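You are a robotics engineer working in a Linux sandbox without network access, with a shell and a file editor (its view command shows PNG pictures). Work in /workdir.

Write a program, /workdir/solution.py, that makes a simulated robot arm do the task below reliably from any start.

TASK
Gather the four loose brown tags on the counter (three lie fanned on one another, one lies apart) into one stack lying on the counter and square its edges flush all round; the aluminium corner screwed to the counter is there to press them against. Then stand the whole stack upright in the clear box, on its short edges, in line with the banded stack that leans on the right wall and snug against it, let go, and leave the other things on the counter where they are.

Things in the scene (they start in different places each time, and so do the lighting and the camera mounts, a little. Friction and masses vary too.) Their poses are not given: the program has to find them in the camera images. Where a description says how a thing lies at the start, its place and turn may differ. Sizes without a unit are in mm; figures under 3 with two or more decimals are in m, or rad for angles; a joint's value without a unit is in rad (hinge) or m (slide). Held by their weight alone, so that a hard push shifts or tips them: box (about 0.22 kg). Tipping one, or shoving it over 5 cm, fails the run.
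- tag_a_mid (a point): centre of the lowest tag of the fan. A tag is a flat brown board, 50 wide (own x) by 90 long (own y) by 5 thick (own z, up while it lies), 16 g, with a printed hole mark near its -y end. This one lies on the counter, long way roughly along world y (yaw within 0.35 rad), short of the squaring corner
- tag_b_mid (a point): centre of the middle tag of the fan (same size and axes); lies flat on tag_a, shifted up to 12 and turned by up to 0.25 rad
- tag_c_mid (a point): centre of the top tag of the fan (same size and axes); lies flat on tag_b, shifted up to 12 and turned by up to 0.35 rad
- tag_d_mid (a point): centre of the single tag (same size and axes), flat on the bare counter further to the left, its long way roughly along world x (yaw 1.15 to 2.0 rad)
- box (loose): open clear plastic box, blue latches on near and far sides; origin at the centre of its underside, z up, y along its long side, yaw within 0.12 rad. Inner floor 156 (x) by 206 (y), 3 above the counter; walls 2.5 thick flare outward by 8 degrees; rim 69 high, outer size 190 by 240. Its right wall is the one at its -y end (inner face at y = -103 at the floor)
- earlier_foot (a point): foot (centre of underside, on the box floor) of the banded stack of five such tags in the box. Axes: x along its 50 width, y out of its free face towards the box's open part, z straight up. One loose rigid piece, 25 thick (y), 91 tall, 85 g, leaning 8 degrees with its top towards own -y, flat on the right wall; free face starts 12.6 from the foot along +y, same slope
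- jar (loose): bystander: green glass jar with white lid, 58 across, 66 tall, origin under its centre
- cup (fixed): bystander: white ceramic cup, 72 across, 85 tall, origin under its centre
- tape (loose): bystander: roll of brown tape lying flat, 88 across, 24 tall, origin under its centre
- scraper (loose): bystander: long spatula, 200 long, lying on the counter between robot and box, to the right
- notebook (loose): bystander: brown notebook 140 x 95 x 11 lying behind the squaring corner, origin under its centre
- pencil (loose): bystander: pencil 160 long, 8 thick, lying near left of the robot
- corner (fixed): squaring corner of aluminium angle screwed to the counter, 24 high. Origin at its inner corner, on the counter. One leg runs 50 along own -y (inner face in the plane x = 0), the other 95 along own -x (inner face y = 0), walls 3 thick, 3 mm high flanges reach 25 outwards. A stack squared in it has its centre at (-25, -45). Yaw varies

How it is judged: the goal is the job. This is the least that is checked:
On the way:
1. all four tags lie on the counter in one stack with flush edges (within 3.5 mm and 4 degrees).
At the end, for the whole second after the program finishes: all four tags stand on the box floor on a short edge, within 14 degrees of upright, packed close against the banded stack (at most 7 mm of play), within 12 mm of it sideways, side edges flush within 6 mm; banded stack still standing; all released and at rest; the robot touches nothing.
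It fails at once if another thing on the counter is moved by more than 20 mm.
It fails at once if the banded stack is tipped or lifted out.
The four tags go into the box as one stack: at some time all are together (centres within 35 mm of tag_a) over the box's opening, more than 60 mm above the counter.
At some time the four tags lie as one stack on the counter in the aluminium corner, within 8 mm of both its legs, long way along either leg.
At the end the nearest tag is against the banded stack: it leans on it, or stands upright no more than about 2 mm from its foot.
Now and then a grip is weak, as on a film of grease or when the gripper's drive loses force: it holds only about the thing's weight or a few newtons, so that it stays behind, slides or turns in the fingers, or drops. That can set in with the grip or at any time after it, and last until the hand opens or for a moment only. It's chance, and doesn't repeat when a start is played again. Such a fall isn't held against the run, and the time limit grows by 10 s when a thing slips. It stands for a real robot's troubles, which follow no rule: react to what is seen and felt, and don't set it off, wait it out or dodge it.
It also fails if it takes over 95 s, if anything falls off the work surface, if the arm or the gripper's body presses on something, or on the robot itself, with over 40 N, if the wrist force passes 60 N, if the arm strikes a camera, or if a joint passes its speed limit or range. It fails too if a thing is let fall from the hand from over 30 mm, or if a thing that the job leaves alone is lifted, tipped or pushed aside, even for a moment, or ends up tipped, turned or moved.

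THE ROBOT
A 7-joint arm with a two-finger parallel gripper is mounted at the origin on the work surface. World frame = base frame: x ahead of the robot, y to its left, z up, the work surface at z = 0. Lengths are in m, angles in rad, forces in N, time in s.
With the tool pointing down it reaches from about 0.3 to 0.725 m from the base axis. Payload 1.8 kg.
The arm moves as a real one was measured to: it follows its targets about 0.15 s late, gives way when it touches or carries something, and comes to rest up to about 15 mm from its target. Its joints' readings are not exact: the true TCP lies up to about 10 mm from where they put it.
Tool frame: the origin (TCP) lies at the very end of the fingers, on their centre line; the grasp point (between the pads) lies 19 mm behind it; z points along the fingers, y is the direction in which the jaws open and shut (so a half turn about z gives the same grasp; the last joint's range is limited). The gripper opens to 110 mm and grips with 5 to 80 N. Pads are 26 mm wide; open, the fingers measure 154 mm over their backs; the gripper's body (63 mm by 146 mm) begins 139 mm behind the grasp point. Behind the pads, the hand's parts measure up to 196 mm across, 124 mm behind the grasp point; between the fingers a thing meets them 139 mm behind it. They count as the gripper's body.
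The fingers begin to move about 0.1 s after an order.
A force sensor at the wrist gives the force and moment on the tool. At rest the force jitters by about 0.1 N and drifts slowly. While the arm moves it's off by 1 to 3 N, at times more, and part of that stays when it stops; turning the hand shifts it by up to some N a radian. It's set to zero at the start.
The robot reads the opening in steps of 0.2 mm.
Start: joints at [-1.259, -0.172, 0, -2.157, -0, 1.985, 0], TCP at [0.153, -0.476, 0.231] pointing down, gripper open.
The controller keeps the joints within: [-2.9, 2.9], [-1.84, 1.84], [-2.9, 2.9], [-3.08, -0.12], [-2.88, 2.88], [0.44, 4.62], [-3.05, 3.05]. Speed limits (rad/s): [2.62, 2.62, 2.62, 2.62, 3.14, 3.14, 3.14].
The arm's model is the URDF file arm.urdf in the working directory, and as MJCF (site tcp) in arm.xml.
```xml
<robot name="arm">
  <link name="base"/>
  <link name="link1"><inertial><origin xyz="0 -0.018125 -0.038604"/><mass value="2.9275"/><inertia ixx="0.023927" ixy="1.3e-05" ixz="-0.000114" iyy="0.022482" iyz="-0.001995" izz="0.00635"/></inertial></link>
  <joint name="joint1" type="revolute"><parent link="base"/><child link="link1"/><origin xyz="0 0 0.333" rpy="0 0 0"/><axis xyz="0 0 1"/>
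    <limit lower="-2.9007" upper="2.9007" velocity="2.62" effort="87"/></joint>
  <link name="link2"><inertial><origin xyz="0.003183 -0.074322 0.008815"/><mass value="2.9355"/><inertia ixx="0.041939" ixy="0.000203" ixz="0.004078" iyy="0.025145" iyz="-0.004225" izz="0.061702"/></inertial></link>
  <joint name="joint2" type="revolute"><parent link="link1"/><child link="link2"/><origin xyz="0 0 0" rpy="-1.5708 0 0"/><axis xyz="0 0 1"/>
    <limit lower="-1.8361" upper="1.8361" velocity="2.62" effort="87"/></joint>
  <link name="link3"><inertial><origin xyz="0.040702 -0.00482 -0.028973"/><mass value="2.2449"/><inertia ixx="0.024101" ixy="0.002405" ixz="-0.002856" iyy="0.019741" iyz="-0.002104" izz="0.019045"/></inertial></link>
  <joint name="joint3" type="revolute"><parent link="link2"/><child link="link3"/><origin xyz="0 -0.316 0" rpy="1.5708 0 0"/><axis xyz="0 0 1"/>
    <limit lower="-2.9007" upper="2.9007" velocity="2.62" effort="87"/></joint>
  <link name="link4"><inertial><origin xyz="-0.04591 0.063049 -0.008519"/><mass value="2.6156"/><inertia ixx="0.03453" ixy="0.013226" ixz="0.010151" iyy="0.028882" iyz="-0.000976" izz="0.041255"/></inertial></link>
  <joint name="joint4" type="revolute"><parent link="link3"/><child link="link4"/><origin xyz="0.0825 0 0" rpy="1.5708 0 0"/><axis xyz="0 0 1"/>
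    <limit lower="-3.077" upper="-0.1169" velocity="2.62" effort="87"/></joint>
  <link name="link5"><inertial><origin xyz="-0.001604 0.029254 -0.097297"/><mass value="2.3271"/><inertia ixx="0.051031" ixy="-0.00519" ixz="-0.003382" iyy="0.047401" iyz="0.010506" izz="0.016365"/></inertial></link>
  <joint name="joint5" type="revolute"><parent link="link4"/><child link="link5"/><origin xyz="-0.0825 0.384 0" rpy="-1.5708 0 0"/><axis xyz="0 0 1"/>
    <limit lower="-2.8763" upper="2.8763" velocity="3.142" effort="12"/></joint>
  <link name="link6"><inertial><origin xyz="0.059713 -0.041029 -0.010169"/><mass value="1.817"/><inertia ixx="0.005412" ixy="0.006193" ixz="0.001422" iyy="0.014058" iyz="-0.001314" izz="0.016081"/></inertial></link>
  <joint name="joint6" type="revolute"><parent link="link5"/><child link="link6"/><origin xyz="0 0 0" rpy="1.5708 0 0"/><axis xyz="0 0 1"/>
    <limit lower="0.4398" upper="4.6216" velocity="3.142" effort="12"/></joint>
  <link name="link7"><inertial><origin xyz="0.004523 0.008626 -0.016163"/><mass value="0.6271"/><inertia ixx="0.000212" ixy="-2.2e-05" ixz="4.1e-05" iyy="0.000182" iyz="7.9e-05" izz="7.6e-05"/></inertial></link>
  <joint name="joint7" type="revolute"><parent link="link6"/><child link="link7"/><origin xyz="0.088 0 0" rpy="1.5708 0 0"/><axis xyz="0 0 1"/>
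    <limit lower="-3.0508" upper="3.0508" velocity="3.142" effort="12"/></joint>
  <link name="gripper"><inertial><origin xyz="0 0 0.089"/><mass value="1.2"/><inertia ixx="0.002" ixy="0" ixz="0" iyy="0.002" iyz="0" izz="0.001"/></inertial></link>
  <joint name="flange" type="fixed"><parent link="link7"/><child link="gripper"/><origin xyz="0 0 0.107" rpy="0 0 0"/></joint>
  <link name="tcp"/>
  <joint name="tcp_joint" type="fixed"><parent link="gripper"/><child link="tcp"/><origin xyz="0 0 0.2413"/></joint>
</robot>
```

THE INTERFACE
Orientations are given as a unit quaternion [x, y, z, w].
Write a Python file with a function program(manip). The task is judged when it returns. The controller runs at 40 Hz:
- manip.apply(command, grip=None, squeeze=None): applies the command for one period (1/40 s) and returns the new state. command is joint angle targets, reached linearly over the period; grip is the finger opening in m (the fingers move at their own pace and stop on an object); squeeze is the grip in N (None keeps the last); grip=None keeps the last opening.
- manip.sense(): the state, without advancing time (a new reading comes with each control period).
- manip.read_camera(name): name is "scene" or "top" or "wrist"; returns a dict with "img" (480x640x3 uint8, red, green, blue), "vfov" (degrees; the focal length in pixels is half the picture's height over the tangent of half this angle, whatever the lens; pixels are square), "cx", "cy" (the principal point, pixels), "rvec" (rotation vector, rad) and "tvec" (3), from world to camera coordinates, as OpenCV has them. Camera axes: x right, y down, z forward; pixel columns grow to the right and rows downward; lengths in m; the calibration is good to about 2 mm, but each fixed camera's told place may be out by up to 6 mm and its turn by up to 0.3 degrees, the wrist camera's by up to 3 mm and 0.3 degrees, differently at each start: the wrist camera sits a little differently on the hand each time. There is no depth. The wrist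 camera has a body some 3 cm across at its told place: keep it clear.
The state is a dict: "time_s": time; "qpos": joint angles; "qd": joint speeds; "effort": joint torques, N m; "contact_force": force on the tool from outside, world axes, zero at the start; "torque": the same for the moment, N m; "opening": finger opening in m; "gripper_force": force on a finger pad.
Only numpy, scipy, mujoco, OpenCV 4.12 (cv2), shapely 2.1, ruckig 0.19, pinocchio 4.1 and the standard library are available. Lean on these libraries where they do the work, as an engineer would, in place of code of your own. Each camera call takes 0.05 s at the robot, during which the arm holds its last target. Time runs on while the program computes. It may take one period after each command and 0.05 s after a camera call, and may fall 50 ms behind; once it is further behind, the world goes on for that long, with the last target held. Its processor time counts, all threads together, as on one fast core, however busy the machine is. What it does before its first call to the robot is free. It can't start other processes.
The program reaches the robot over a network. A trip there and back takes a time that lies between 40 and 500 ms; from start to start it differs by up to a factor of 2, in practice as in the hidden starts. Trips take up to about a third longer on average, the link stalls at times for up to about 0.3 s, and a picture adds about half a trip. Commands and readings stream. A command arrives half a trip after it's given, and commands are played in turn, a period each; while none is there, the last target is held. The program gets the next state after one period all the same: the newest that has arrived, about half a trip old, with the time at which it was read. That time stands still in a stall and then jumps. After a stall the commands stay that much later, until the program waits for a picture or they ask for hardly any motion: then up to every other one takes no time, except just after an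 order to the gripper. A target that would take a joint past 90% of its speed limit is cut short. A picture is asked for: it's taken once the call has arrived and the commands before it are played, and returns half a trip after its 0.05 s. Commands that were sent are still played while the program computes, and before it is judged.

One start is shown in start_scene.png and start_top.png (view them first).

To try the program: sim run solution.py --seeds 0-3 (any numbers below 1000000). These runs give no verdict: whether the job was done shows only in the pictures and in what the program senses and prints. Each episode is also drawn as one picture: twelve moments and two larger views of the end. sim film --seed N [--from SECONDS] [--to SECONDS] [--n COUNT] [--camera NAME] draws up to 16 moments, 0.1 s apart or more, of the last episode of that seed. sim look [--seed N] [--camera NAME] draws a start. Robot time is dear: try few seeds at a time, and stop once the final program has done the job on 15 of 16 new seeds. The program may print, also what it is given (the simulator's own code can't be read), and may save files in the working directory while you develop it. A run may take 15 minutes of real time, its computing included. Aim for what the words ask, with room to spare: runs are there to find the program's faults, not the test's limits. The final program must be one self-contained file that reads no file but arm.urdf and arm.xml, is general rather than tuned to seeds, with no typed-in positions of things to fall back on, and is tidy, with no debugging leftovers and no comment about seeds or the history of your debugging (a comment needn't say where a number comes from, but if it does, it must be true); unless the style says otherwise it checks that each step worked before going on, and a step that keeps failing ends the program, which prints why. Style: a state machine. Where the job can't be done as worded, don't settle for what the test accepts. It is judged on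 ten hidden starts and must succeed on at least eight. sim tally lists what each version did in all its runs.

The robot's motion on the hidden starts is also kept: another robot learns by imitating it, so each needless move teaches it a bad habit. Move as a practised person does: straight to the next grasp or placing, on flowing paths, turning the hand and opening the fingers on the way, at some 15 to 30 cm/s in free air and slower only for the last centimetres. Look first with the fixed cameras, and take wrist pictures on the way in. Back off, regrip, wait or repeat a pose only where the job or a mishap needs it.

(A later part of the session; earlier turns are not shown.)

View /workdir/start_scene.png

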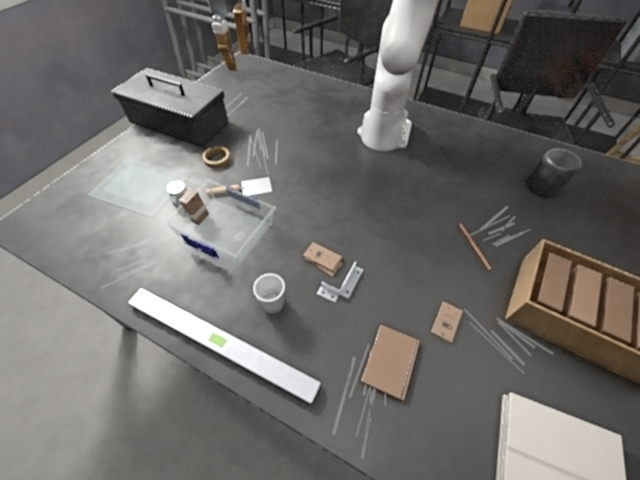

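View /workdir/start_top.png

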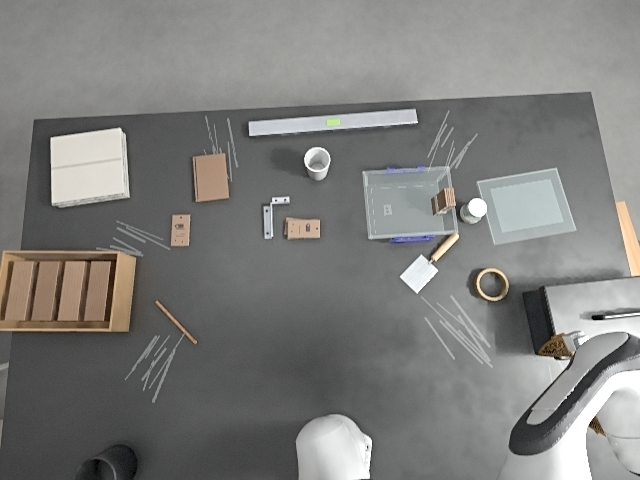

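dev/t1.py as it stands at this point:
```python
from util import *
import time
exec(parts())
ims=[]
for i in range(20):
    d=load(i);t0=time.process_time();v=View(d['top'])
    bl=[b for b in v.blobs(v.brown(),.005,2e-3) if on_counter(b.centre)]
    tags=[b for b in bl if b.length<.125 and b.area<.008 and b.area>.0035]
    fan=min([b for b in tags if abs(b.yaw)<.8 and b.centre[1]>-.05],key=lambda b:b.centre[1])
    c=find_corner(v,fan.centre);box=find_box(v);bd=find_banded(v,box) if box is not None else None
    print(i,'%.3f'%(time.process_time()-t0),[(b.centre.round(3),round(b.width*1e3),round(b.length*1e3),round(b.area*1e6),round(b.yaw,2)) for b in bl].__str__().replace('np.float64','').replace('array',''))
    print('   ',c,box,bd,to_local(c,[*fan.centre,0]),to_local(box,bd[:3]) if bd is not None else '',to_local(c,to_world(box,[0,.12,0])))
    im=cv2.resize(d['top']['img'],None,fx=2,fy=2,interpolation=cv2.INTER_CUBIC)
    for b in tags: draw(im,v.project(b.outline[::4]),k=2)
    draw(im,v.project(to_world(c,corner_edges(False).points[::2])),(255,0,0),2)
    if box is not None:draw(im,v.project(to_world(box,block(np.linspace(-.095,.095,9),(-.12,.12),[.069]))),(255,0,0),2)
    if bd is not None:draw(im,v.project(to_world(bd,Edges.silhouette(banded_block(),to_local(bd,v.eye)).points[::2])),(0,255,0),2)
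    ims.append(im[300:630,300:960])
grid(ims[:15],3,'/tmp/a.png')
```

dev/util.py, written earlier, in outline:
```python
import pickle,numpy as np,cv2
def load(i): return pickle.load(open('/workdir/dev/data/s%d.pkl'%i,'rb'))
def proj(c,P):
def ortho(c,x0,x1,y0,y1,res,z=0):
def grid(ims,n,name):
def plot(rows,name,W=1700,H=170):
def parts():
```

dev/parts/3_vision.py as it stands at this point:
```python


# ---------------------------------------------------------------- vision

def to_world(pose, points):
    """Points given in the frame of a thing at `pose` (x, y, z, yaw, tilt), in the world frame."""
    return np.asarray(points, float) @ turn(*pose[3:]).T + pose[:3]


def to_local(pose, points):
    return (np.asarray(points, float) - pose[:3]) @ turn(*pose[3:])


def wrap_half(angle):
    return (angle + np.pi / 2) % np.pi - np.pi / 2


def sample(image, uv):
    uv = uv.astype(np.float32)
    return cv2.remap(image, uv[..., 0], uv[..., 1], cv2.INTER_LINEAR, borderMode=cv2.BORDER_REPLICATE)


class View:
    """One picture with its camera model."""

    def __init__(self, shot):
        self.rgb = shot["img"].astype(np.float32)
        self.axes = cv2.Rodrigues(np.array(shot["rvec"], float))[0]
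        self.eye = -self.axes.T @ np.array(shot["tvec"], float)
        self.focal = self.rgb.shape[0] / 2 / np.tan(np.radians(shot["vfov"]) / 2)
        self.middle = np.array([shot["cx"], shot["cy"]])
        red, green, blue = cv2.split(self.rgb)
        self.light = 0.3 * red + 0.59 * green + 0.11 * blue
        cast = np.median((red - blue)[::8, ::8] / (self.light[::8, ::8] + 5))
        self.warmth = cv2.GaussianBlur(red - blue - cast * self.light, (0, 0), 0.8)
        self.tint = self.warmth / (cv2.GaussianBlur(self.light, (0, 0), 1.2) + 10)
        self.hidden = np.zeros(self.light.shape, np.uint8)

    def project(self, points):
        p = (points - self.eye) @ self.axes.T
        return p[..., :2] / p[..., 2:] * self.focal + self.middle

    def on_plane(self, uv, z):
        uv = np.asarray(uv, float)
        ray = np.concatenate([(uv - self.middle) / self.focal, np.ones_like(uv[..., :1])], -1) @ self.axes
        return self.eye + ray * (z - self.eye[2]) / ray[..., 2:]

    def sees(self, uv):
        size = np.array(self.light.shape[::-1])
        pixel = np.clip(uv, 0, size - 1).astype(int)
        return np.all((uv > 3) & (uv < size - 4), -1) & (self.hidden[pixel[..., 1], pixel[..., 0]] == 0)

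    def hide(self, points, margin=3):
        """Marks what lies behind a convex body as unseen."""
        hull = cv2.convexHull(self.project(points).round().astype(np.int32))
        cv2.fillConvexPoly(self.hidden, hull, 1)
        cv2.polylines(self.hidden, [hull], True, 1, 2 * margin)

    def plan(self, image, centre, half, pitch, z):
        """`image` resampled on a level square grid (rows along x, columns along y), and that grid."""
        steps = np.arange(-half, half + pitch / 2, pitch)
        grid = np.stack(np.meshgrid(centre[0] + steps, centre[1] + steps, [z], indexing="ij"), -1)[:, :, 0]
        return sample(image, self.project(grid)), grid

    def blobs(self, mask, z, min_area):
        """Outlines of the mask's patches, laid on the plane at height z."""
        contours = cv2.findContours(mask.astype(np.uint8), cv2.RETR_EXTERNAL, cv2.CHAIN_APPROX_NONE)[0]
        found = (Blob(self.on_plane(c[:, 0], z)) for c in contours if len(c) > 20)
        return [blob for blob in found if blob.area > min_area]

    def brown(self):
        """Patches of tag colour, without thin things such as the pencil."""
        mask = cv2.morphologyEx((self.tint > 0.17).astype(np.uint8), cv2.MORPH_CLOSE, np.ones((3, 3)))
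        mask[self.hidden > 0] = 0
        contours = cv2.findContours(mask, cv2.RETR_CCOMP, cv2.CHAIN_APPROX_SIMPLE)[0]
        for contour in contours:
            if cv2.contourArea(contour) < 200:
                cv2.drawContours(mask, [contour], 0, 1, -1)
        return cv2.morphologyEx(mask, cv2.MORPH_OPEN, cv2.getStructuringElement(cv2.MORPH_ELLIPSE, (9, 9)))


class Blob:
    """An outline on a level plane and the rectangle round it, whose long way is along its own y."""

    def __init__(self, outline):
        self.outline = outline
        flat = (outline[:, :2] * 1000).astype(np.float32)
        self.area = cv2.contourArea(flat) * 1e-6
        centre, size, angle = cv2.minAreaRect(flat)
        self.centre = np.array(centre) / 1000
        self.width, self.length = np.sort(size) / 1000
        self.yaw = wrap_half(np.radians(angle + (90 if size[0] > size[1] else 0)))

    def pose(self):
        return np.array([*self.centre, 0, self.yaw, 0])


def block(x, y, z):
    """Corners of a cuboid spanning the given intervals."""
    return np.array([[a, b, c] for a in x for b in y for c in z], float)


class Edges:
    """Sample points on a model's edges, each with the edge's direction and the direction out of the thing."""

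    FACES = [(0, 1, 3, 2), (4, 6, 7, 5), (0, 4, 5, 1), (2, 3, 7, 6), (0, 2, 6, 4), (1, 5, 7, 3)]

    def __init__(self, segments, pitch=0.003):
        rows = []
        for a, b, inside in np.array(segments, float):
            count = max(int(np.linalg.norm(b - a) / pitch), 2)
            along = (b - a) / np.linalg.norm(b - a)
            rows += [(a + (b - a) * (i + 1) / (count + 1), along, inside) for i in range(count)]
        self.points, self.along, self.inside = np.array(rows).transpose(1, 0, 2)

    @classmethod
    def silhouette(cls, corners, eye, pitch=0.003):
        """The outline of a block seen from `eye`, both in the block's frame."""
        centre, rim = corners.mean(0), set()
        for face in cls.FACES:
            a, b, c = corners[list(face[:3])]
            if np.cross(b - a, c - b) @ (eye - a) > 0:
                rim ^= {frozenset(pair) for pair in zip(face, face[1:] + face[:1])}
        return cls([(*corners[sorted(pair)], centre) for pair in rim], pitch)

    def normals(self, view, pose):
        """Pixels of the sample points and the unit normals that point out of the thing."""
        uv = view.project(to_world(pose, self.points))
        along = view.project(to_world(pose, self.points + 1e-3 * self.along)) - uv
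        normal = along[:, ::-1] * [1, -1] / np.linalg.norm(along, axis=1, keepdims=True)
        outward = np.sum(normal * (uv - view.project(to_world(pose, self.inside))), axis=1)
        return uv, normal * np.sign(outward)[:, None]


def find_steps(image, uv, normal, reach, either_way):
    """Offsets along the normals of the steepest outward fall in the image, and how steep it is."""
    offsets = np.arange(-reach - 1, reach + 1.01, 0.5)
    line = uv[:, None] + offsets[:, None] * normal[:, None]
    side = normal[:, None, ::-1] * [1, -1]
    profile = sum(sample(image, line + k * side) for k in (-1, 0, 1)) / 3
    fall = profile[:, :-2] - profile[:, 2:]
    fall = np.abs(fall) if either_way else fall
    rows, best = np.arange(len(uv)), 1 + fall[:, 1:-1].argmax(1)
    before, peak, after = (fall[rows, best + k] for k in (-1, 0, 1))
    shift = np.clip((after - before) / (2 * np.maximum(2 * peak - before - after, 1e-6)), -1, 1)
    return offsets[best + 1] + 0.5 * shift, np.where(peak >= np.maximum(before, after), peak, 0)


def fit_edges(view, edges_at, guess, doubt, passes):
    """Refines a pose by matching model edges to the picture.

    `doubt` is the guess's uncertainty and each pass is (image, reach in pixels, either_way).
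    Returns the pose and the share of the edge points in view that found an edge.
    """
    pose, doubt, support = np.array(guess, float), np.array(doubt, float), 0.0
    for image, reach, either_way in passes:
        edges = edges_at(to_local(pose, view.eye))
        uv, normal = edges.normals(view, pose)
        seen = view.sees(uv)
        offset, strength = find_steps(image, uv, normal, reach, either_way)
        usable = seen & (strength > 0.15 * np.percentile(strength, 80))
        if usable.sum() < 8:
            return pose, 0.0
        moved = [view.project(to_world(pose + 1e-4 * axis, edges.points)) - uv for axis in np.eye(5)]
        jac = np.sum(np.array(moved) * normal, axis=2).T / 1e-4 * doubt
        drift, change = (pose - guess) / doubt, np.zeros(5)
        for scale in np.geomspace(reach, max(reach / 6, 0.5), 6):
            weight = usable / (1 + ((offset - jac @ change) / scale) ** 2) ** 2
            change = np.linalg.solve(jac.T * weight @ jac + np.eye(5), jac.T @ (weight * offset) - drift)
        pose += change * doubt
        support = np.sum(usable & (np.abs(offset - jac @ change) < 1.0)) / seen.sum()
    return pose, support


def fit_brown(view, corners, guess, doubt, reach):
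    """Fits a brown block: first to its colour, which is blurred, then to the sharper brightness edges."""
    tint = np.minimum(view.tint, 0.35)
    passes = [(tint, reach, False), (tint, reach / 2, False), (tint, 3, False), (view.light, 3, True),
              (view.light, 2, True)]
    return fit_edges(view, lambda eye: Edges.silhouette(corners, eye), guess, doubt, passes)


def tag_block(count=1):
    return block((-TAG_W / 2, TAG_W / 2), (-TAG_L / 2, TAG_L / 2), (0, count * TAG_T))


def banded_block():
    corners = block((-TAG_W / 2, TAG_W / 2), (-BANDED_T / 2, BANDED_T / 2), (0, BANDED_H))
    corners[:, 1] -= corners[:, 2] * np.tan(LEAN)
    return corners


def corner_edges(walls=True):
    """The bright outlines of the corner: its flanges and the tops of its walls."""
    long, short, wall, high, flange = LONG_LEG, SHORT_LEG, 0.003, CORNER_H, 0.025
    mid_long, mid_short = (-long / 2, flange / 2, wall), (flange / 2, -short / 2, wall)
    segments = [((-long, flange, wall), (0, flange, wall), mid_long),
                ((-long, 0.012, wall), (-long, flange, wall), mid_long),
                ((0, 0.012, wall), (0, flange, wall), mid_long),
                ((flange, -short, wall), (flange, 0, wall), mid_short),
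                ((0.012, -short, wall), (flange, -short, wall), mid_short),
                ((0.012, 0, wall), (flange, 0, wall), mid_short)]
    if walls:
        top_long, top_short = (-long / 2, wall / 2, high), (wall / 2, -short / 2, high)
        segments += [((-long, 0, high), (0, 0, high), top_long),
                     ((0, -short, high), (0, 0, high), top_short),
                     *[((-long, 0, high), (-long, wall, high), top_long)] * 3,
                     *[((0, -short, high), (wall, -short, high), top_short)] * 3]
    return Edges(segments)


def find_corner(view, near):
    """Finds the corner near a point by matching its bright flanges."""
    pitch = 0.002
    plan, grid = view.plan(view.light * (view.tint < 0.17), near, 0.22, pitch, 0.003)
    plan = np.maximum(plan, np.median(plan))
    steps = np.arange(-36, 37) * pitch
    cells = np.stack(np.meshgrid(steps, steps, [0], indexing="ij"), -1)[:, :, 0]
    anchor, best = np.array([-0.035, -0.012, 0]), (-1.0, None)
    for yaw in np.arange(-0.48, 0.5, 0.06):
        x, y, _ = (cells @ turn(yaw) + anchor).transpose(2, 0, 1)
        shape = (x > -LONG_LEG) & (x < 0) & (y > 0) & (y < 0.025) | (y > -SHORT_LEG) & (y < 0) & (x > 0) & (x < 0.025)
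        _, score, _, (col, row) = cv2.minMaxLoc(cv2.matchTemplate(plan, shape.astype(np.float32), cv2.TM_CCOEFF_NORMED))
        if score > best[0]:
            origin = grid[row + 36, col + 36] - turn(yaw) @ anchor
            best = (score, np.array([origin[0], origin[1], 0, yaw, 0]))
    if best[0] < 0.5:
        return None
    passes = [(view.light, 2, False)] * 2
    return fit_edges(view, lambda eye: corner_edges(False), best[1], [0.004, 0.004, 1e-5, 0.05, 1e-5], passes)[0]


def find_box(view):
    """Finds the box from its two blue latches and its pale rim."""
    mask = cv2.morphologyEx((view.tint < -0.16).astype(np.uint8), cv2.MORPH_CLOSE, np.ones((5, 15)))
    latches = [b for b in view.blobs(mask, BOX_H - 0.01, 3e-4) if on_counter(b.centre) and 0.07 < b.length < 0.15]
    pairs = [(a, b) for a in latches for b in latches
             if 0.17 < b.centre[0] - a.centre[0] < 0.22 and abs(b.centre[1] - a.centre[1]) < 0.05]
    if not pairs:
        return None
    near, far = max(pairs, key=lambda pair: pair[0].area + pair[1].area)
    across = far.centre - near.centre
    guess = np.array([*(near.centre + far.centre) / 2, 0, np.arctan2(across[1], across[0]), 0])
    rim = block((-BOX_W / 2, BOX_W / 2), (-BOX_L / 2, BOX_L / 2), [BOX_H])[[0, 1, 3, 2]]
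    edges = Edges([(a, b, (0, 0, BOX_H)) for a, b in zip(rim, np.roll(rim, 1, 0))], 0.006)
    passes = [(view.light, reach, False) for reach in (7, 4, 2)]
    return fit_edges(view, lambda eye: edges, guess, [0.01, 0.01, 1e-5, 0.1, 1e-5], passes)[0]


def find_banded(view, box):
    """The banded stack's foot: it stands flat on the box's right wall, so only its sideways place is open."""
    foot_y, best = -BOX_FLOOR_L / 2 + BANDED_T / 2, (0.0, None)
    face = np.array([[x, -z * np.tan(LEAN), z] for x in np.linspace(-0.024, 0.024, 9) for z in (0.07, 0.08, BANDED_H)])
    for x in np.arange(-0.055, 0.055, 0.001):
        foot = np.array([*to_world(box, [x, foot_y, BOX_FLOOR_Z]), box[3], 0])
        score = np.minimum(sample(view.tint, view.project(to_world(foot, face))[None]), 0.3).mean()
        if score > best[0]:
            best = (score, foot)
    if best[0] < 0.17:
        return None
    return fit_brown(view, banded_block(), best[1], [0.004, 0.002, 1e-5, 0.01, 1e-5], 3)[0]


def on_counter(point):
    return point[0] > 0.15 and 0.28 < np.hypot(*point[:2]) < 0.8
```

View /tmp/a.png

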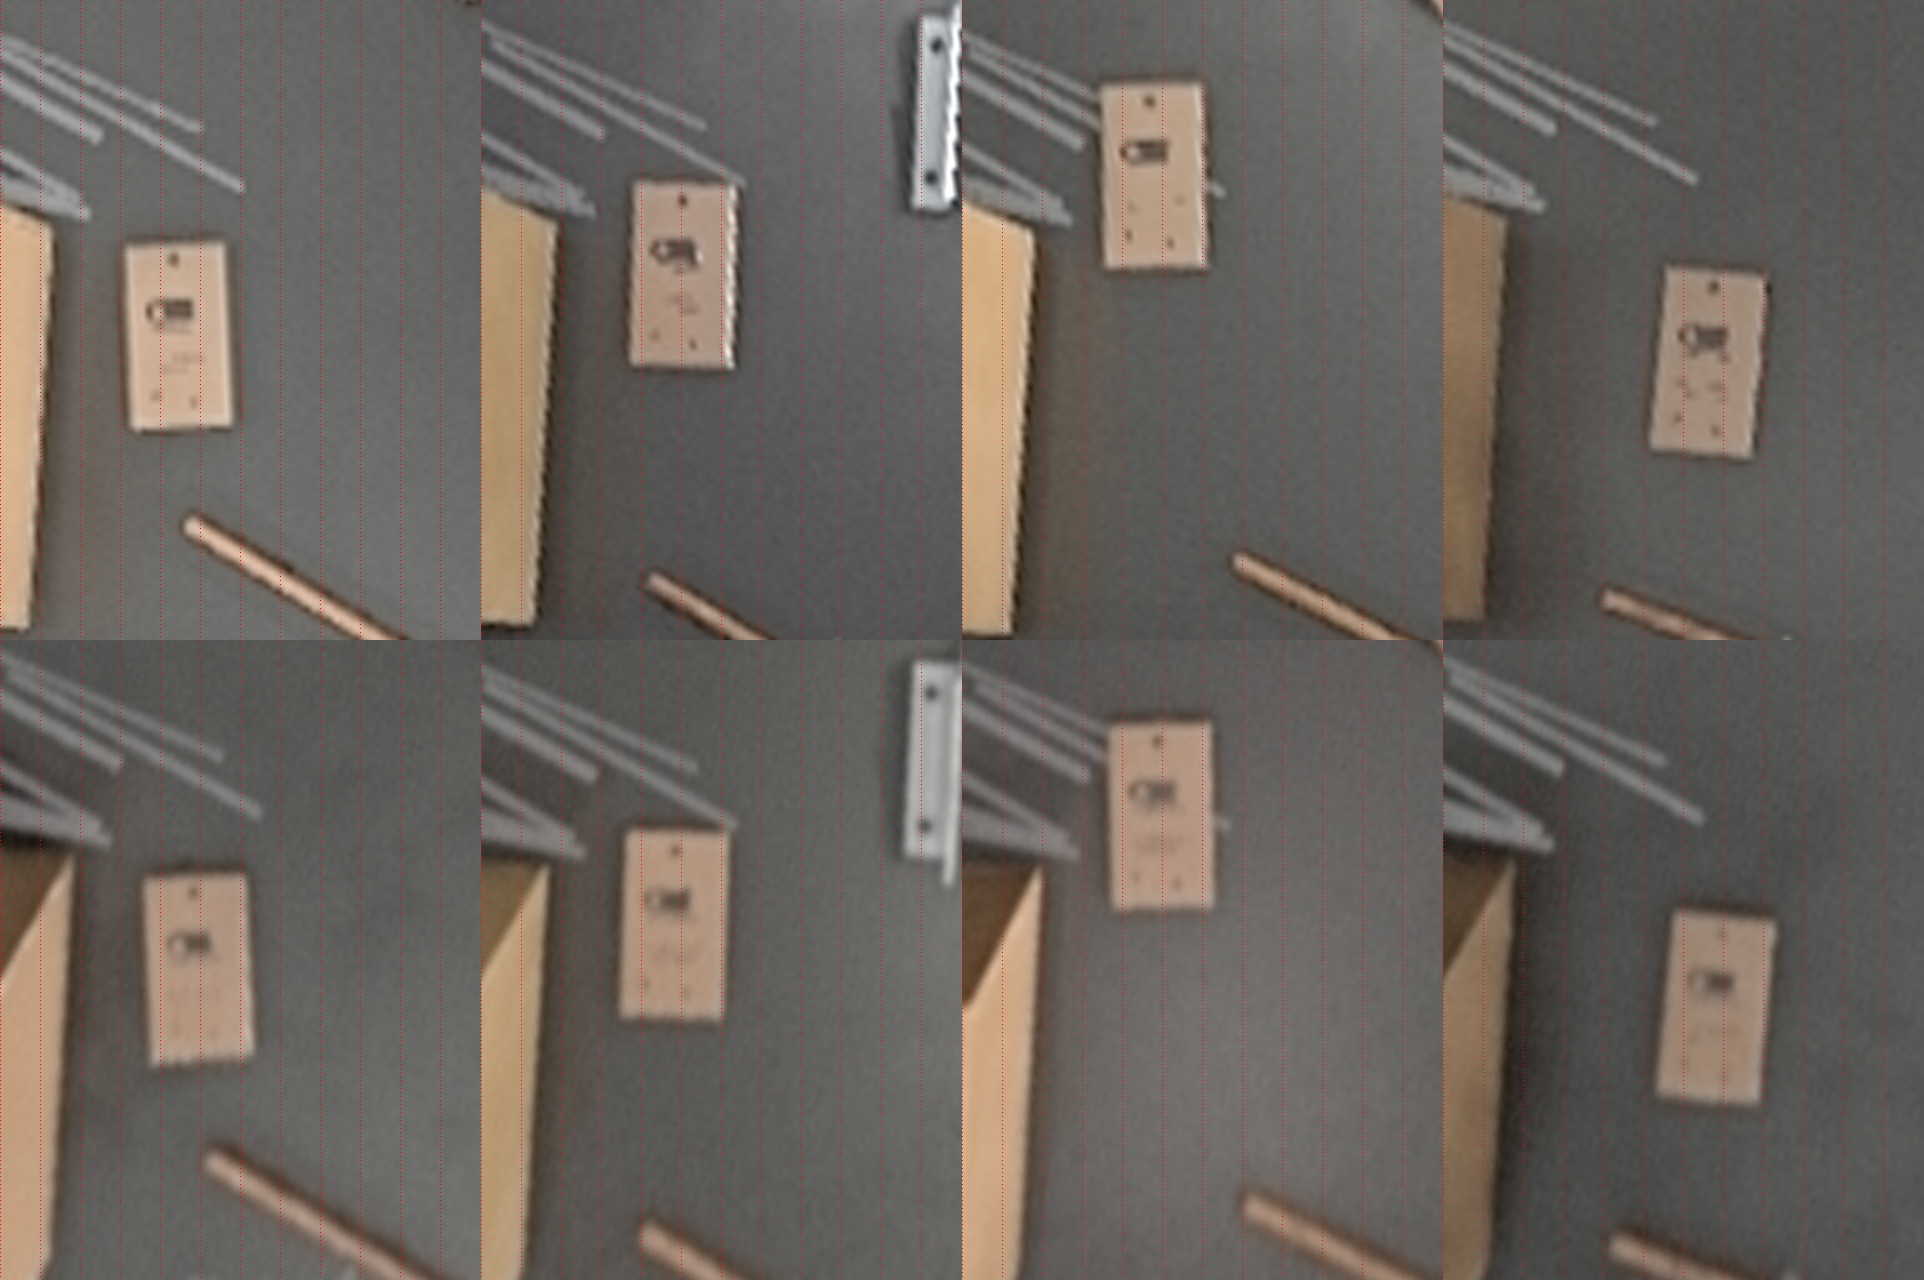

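```bash
cd /workdir/dev; sed -i 's/(self.tint > 0.17).astype(np.uint8), cv2.MORPH_CLOSE, np.ones((3, 3)))/(self.tint > BROWN).astype(np.uint8), cv2.MORPH_CLOSE, np.ones((1, 1)))/; s/view.tint < 0.17/view.tint < BROWN/; s/view.tint < -0.16/view.tint < -0.08/; s/best\[0\] < 0.17/best[0] < BROWN/' parts/3_vision.py; sed -i 's/mask = cv2.morphologyEx((self.tint > BROWN).astype(np.uint8), cv2.MORPH_CLOSE, np.ones((1, 1)))/mask = (self.tint > BROWN).astype(np.uint8)/' parts/3_vision.py; echo 'BROWN = 0.135   # least (red - blue) / brightness of a tag' >> parts/1_head.py; python t1.py
```

View /tmp/a.png

```text
0 0.129 [(([ 0.201, -0.589]), 73, 83, 3836, (0.28)), (([ 0.383, -0.301]), 29, 106, 2617, (0.39)), (([0.502, 0.159]), 62, 105, 5694, (0.2)), (([0.596, 0.325]), 52, 92, 4198, (1.5)), (([ 0.611, -0.328]), 54, 67, 2574, (1.48))]
    [ 0.5791  0.2421 -0.      0.072  -0.    ] [ 0.6    -0.2178  0.     -0.1167 -0.    ] [ 0.5949 -0.3071  0.003  -0.1183 -0.    ] [-0.0833 -0.0778  0.    ] [ 0.0053 -0.0894  0.003 ] [ 0.0102 -0.3423  0.    ]
1 0.036 [(([ 0.207, -0.577]), 65, 83, 3570, (-0.04)), (([ 0.404, -0.269]), 31, 92, 2289, (0.62)), (([0.438, 0.187]), 65, 104, 5803, (-0.04)), (([0.451, 0.472]), 62, 99, 5618, (-1.53)), (([ 0.42 , -0.432]), 94, 104, 4991, (0.67)), (([ 0.553, -0.247]), 60, 61, 2792, (0.15)), (([0.702, 0.326]), 102, 151, 14470, (-0.96))]
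    [ 0.505   0.2849 -0.      0.0645  0.    ] [ 0.532  -0.1386  0.      0.1071 -0.    ] [ 0.536  -0.2282  0.003   0.1071 -0.    ] [-0.0729 -0.0931  0.    ] [-0.0056 -0.0895  0.003 ] [-0.0054 -0.3044  0.    ]
2 0.035 [(([ 0.212, -0.592]), 61, 79, 3395, (0.13)), (([0.422, 0.43 ]), 57, 97, 4925, (-1.46)), (([ 0.465, -0.264]), 31, 109, 2831, (0.51)), (([0.52 , 0.179]), 66, 107, 5931, (0.0)), (([ 0.675, -0.209]), 44, 69, 2374, (1.43))]
    [ 0.5941  0.2624  0.      0.0167 -0.    ] [ 0.6622 -0.0954  0.     -0.0943 -0.    ] [ 0.6524 -0.1872  0.003  -0.095   0.    ] [-0.0754 -0.0826 -0.    ] [-0.0011 -0.0924  0.003 ] [ 0.0754 -0.2396  0.    ]
3 0.037 [(([ 0.206, -0.603]), 63, 86, 3463, (-0.22)), (([ 0.434, -0.28 ]), 29, 98, 2350, (0.78)), (([0.499, 0.394]), 56, 96, 4781, (1.55)), (([0.524, 0.135]), 66, 109, 6200, (0.11)), (([ 0.56 , -0.295]), 58, 63, 2781, (1.55)), (([0.727, 0.298]), 103, 152, 14512, (-1.27))]
    [ 0.5912  0.2269  0.     -0.0322 -0.    ] [ 0.553  -0.1843  0.      0.023  -0.    ] [ 0.5456 -0.2738  0.003   0.0218 -0.    ] [-0.0644 -0.0945 -0.    ] [-0.0095 -0.0893  0.003 ] [-0.0316 -0.2924  0.    ]
4 0.036 [(([ 0.207, -0.582]), 66, 74, 3296, (-0.2)), (([ 0.416, -0.311]), 29, 102, 2581, (0.84)), (([ 0.487, -0.222]), 46, 61, 2083, (1.41)), (([0.523, 0.133]), 64, 110, 5947, (0.31)), (([0.528, 0.302]), 56, 97, 4810, (1.51))]
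    [ 0.5891  0.2187 -0.      0.0936  0.    ] [ 0.4834 -0.1142  0.     -0.1092 -0.    ] [ 0.4757 -0.2044  0.003  -0.1097 -0.    ] [-0.0737 -0.079   0.    ] [ 0.0022 -0.0904  0.003 ] [-0.1122 -0.204   0.    ]
5 0.037 [(([ 0.202, -0.59 ]), 60, 79, 3266, (0.2)), (([0.421, 0.346]), 57, 97, 4919, (-1.56)), (([ 0.415, -0.252]), 30, 100, 2470, (0.85)), (([ 0.431, -0.462]), 45, 89, 2385, (-1.42)), (([0.562, 0.102]), 67, 101, 5743, (0.36)), (([ 0.587, -0.276]), 55, 67, 2814, (1.41)), (([0.735, 0.267]), 102, 151, 14357, (-1.2))]
    [ 0.6339  0.1936 -0.      0.0381 -0.    ] [ 0.5818 -0.1634  0.     -0.057  -0.    ] [ 0.5677 -0.2524  0.003  -0.0572 -0.    ] [-0.0754 -0.0883  0.    ] [-0.009  -0.0897  0.003 ] [-0.0542 -0.2353  0.    ]
6 0.036 [(([ 0.198, -0.589]), 67, 79, 3290, (0.02)), (([ 0.293, -0.324]), 30, 107, 2584, (0.56)), (([0.592, 0.059]), 65, 102, 5831, (0.09)), (([0.569, 0.432]), 58, 98, 5052, (1.21)), (([ 0.626, -0.344]), 49, 61, 2318, (1.54)), (([0.724, 0.321]), 104, 150, 14542, (-1.21))]
    [ 0.6619  0.1511  0.     -0.1023 -0.    ] [ 0.6019 -0.2232  0.     -0.0344 -0.    ] [ 0.6082 -0.3131  0.003  -0.0345 -0.    ] [-0.0599 -0.0989 -0.    ] [ 0.0093 -0.0896  0.003 ] [-0.0296 -0.2588  0.    ]
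7 0.035 [(([ 0.213, -0.593]), 65, 81, 3505, (-0.03)), (([ 0.317, -0.434]), 29, 108, 2622, (0.44)), (([0.481, 0.462]), 61, 98, 5112, (1.53)), (([ 0.602, -0.383]), 52, 75, 2917, (0.43)), (([0.536, 0.234]), 68, 104, 6037, (0.02))]
    [ 0.61    0.3143 -0.     -0.0464  0.    ] [ 0.5957 -0.2688  0.     -0.0642 -0.    ] [ 0.5873 -0.3592  0.003  -0.0651 -0.    ] [-0.0704 -0.0839  0.    ] [-0.0026 -0.0907  0.003 ] [ 0.0148 -0.4632  0.    ]
8 0.036 [(([ 0.201, -0.61 ]), 69, 100, 4193, (-0.2)), (([ 0.433, -0.28 ]), 29, 101, 2443, (0.72)), (([0.499, 0.369]), 53, 95, 4600, (1.53)), (([0.516, 0.119]), 66, 109, 6119, (0.11)), (([ 0.587, -0.272]), 57, 65, 2774, (0.31)), (([0.728, 0.298]), 104, 150, 14492, (-1.27))]
    [ 0.5985  0.2059  0.     -0.0621 -0.    ] [ 0.559  -0.1652  0.      0.0654 -0.    ] [ 0.5723 -0.2536  0.003   0.0653 -0.    ] [-0.0766 -0.0913 -0.    ] [ 0.0075 -0.0891  0.003 ] [-0.0317 -0.2538  0.    ]
9 0.036 [(([ 0.218, -0.587]), 62, 78, 3187, (-0.21)), (([ 0.373, -0.46 ]), 42, 87, 2221, (-1.36)), (([ 0.406, -0.3  ]), 31, 106, 2664, (0.82)), (([0.503, 0.324]), 57, 98, 4972, (-1.37)), (([0.517, 0.14 ]), 69, 104, 6354, (0.23)), (([ 0.644, -0.346]), 65, 70, 3198, (1.47)), (([0.732, 0.274]), 100, 149, 13858, (-1.14))]
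    [ 0.5913  0.2378  0.     -0.005  -0.    ] [ 0.6141 -0.2311  0.      0.0645 -0.    ] [ 0.622  -0.3218  0.003   0.0646 -0.    ] [-0.0737 -0.0984 -0.    ] [ 0.002 -0.091  0.003] [ 0.0168 -0.349   0.    ]
10 0.037 [(([ 0.201, -0.584]), 64, 74, 3154, (0.02)), (([ 0.427, -0.282]), 29, 102, 2445, (0.55)), (([0.509, 0.417]), 58, 97, 5032, (1.14)), (([ 0.582, -0.31 ]), 48, 69, 2328, (0.99)), (([0.617, 0.085]), 72, 103, 6330, (0.09)), (([0.724, 0.3  ]), 102, 150, 14154, (-1.37))]
    [ 0.6774  0.1798 -0.      0.0793  0.    ] [ 0.5764 -0.1956  0.     -0.0892 -0.    ] [ 0.5688 -0.2851  0.003  -0.0898 -0.    ] [-0.068  -0.0901  0.    ] [ 0.0004 -0.0898  0.003 ] [-0.1103 -0.248   0.    ]
11 0.038 [(([ 0.206, -0.591]), 62, 78, 3113, (-0.22)), (([ 0.422, -0.28 ]), 31, 99, 2599, (0.7)), (([0.404, 0.198]), 68, 114, 6469, (-0.15)), (([ 0.585, -0.165]), 42, 67, 2128, (1.43)), (([0.531, 0.463]), 59, 100, 5096, (1.56)), (([0.693, 0.32 ]), 102, 151, 14267, (-0.93))]
    [ 0.4725  0.2708 -0.     -0.0334 -0.    ] [ 0.5855 -0.0584  0.     -0.1131 -0.    ] [ 0.5693 -0.1488  0.003  -0.113   0.    ] [-0.066  -0.0752  0.    ] [-0.0058 -0.0916  0.003 ] [ 0.1335 -0.2056  0.    ]
12 0.037 [(([ 0.197, -0.585]), 64, 78, 3376, (0.24)), (([ 0.374, -0.415]), 45, 87, 2221, (-1.34)), (([0.464, 0.078]), 62, 101, 5897, (-0.08)), (([ 0.439, -0.283]), 30, 105, 2618, (0.95)), (([0.585, 0.383]), 57, 98, 4989, (-1.43)), (([ 0.663, -0.325]), 58, 70, 2971, (1.43)), (([0.727, 0.303]), 103, 154, 14620, (-1.27))]
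    [ 0.548   0.1598  0.     -0.1226  0.    ] [ 0.6513 -0.2101  0.     -0.0906 -0.    ] [ 0.6421 -0.2998  0.003  -0.09   -0.    ] [-0.0729 -0.0916 -0.    ] [-0.0011 -0.0901  0.003 ] [ 0.1439 -0.2346  0.    ]
13 0.039 [(([ 0.2  , -0.588]), 59, 64, 2526, (0.24)), (([ 0.441, -0.311]), 29, 106, 2537, (0.89)), (([0.486, 0.34 ]), 56, 97, 4843, (1.15)), (([0.558, 0.138]), 63, 102, 5694, (0.23)), (([ 0.632, -0.363]), 52, 65, 2651, (1.5)), (([0.732, 0.305]), 101, 152, 14332, (-1.02))]
    [ 0.6295  0.2293 -0.     -0.0515 -0.    ] [ 0.6251 -0.2441  0.     -0.0488 -0.    ] [ 0.613  -0.333   0.003  -0.0494 -0.    ] [-0.0665 -0.0953  0.    ] [-0.0078 -0.0894  0.003 ] [ 0.0197 -0.353   0.    ]
14 0.040 [(([ 0.204, -0.592]), 59, 74, 2868, (-0.22)), (([ 0.42 , -0.289]), 29, 104, 2486, (0.65)), (([0.394, 0.335]), 58, 94, 5009, (-1.55)), (([0.516, 0.036]), 65, 105, 5886, (0.14)), (([ 0.653, -0.29 ]), 61, 71, 3105, (1.55)), (([0.743, 0.281]), 104, 154, 15026, (-1.07))]
    [ 0.5897  0.1289  0.      0.0691 -0.    ] [ 0.6235 -0.1784  0.      0.0891 -0.    ] [ 0.6319 -0.2684  0.003   0.089  -0.    ] [-0.0795 -0.0873 -0.    ] [ 0.0003 -0.0904  0.003 ] [ 0.0101 -0.1889  0.    ]
15 0.039 [(([ 0.21 , -0.588]), 57, 76, 2923, (0.04)), (([ 0.377, -0.281]), 27, 99, 2192, (0.72)), (([0.438, 0.426]), 57, 96, 4776, (1.48)), (([0.536, 0.112]), 72, 100, 6195, (-0.14)), (([0.73 , 0.291]), 104, 153, 14770, (-1.07))]
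    [ 0.5876  0.2044 -0.      0.0795 -0.    ] [ 0.463  -0.0961  0.     -0.106  -0.    ] [ 0.4529 -0.1865  0.003  -0.1063  0.    ] [-0.0591 -0.0884  0.    ] [-0.0004 -0.091   0.003 ] [-0.1259 -0.1717  0.    ]
16 0.036 [(([ 0.205, -0.592]), 63, 77, 3148, (-0.24)), (([ 0.432, -0.285]), 30, 106, 2721, (0.72)), (([ 0.582, -0.292]), 58, 61, 2645, (-1.53)), (([0.539, 0.123]), 68, 110, 6466, (0.09)), (([0.502, 0.368]), 57, 98, 4926, (-1.35)), (([0.723, 0.295]), 104, 154, 14700, (-1.27))]
    [ 0.6085  0.2013  0.     -0.0746  0.    ] [ 0.5688 -0.1792  0.     -0.0377 -0.    ] [ 0.5649 -0.2698  0.003  -0.0382 -0.    ] [-0.0636 -0.0828 -0.    ] [-0.0005 -0.0907  0.003 ] [-0.0156 -0.2625  0.    ]
17 0.037 [(([ 0.187, -0.587]), 69, 80, 3502, (0.13)), (([ 0.427, -0.272]), 27, 105, 2306, (0.72)), (([0.518, 0.146]), 66, 99, 5838, (0.03)), (([0.5  , 0.403]), 55, 95, 4649, (1.49)), (([0.719, 0.306]), 98, 145, 13252, (-1.27))]
    [ 0.597   0.2361 -0.     -0.0599  0.    ] [ 0.5759 -0.1747  0.     -0.0323 -0.    ] [ 0.5687 -0.2643  0.003  -0.0328 -0.    ] [-0.0731 -0.095   0.    ] [-0.0043 -0.0898  0.003 ] [ 0.0002 -0.2913  0.    ]
18 0.036 [(([ 0.202, -0.576]), 66, 71, 2980, (0.26)), (([ 0.31 , -0.358]), 28, 92, 2016, (0.57)), (([0.386, 0.314]), 56, 98, 4927, (-1.49)), (([ 0.441, -0.449]), 53, 99, 2655, (1.52)), (([0.529, 0.044]), 66, 105, 5791, (0.32)), (([ 0.585, -0.35 ]), 59, 71, 3019, (0.02)), (([0.715, 0.256]), 104, 151, 14546, (-1.17))]
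    [ 0.6002  0.1189 -0.     -0.0455  0.    ] [ 0.5707 -0.2347  0.     -0.1018 -0.    ] [ 0.5669 -0.3247  0.003  -0.1015 -0.    ] [-0.0681 -0.0781  0.    ] [ 0.0053 -0.0899  0.003 ] [-0.0066 -0.2348  0.    ]
19 0.034 [(([ 0.206, -0.575]), 64, 75, 3148, (0.2)), (([ 0.412, -0.308]), 27, 105, 2473, (0.73)), (([0.458, 0.203]), 68, 105, 6263, (0.27)), (([0.494, 0.399]), 56, 94, 4773, (1.56)), (([ 0.584, -0.261]), 49, 60, 2244, (1.5))]
    [0.5152 0.3004 0.     0.1066 0.    ] [ 0.5818 -0.1528  0.     -0.1012 -0.    ] [ 0.569  -0.242   0.003  -0.1029 -0.    ] [-0.0674 -0.0909 -0.    ] [-0.0037 -0.0901  0.003 ] [ 0.0427 -0.3403  0.    ]
```

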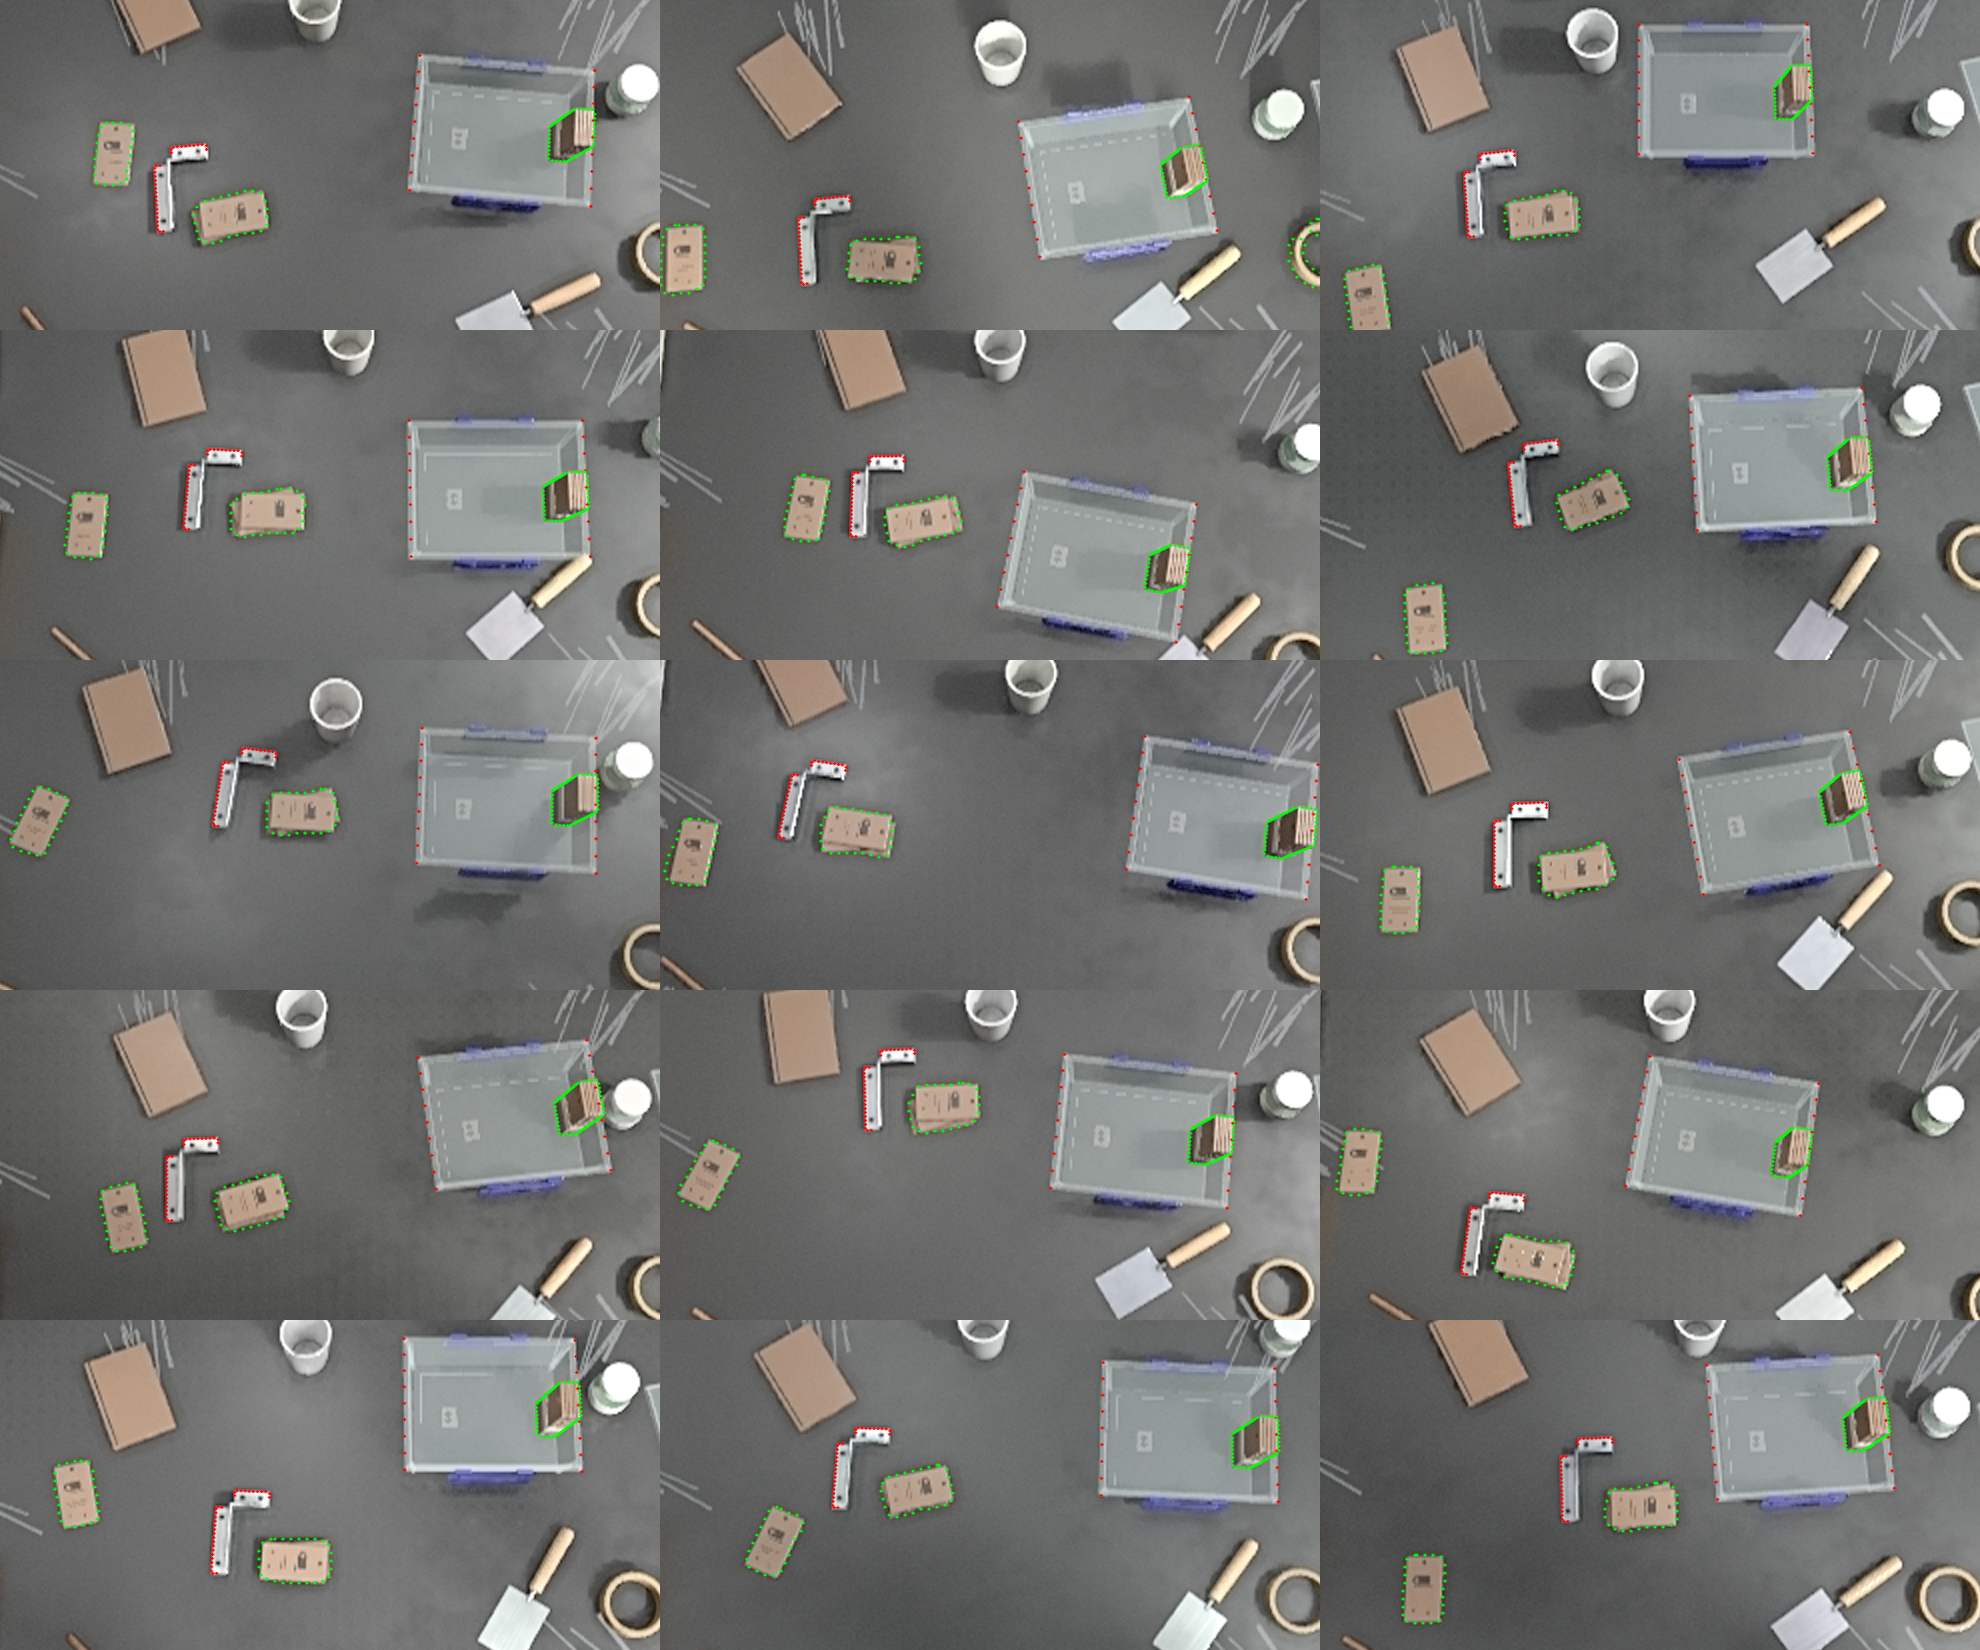

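```bash
cd /workdir/dev; python - <<'E'
from util import *
exec(parts());exec(open('kin.txt').read())
acc=[[],[],[],[]]
for i in range(20):
    d=load(i);v=View(d['wrist']);p,R=fk(d['s']['qpos']);h=d['s']['opening']/2
    for k,sg in enumerate((1,-1)):
        Z,Y=np.meshgrid(np.arange(.01,-.11,-.0002),np.arange(-.02,.05,.0002),indexing='ij')
        acc[k].append(sample(v.rgb,v.project(np.stack([0*Z+.013,sg*(h+Y),Z],-1)@R.T+p)))
        acc[2+k].append(sample(v.rgb,v.project(np.stack([Y-.015,sg*h+0*Z,Z],-1)@R.T+p)))
ims=[]
for a in acc:
    a=np.mean(a,0).astype(np.uint8)
    for k in range(0,350,50): a[::4,k]=(255,0,0)
    for k in range(0,600,50): a[k,::4]=(255,0,0)
    ims.append(a)
grid(ims,4,'/tmp/a.png')
# edge positions, per seed then averaged
from scipy.ndimage import gaussian_filter1d as gf
for k in range(4):
    W=np.array([a[...,0]-a[...,2] for a in acc[k]]);T=np.minimum(W/(np.array(acc[k]).mean(-1)+10),.35)
    out=[]
    for row in (75,100,150,200,250,300):
        g=np.gradient(gf(T[:,row],2,axis=1),axis=1)
        out.append(round(np.median((-g[:,100:] if k<2 else g[:,:200]).argmax(1))*.2+(0 if k<2 else -35),1))
    print(k,out)
    if k>1: print('tip',10-.2*np.mean(np.gradient(gf(T[:,:120,175],2,axis=1),axis=1).argmax(1)))
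E
```

View /tmp/a.png

```text
0 [np.float64(0.7), np.float64(1.0), np.float64(7.0), np.float64(12.0), np.float64(16.4), np.float64(20.2)]
1 [np.float64(4.8), np.float64(7.1), np.float64(12.6), np.float64(17.7), np.float64(22.0), np.float64(25.4)]
2 [np.float64(-17.0), np.float64(-16.9), np.float64(-17.1), np.float64(-17.2), np.float64(-17.3), np.float64(-17.3)]
tip 5.42
3 [np.float64(-5.8), np.float64(-12.1), np.float64(-11.2), np.float64(-10.4), np.float64(-11.2), np.float64(-11.1)]
tip -8.430000000000003
```

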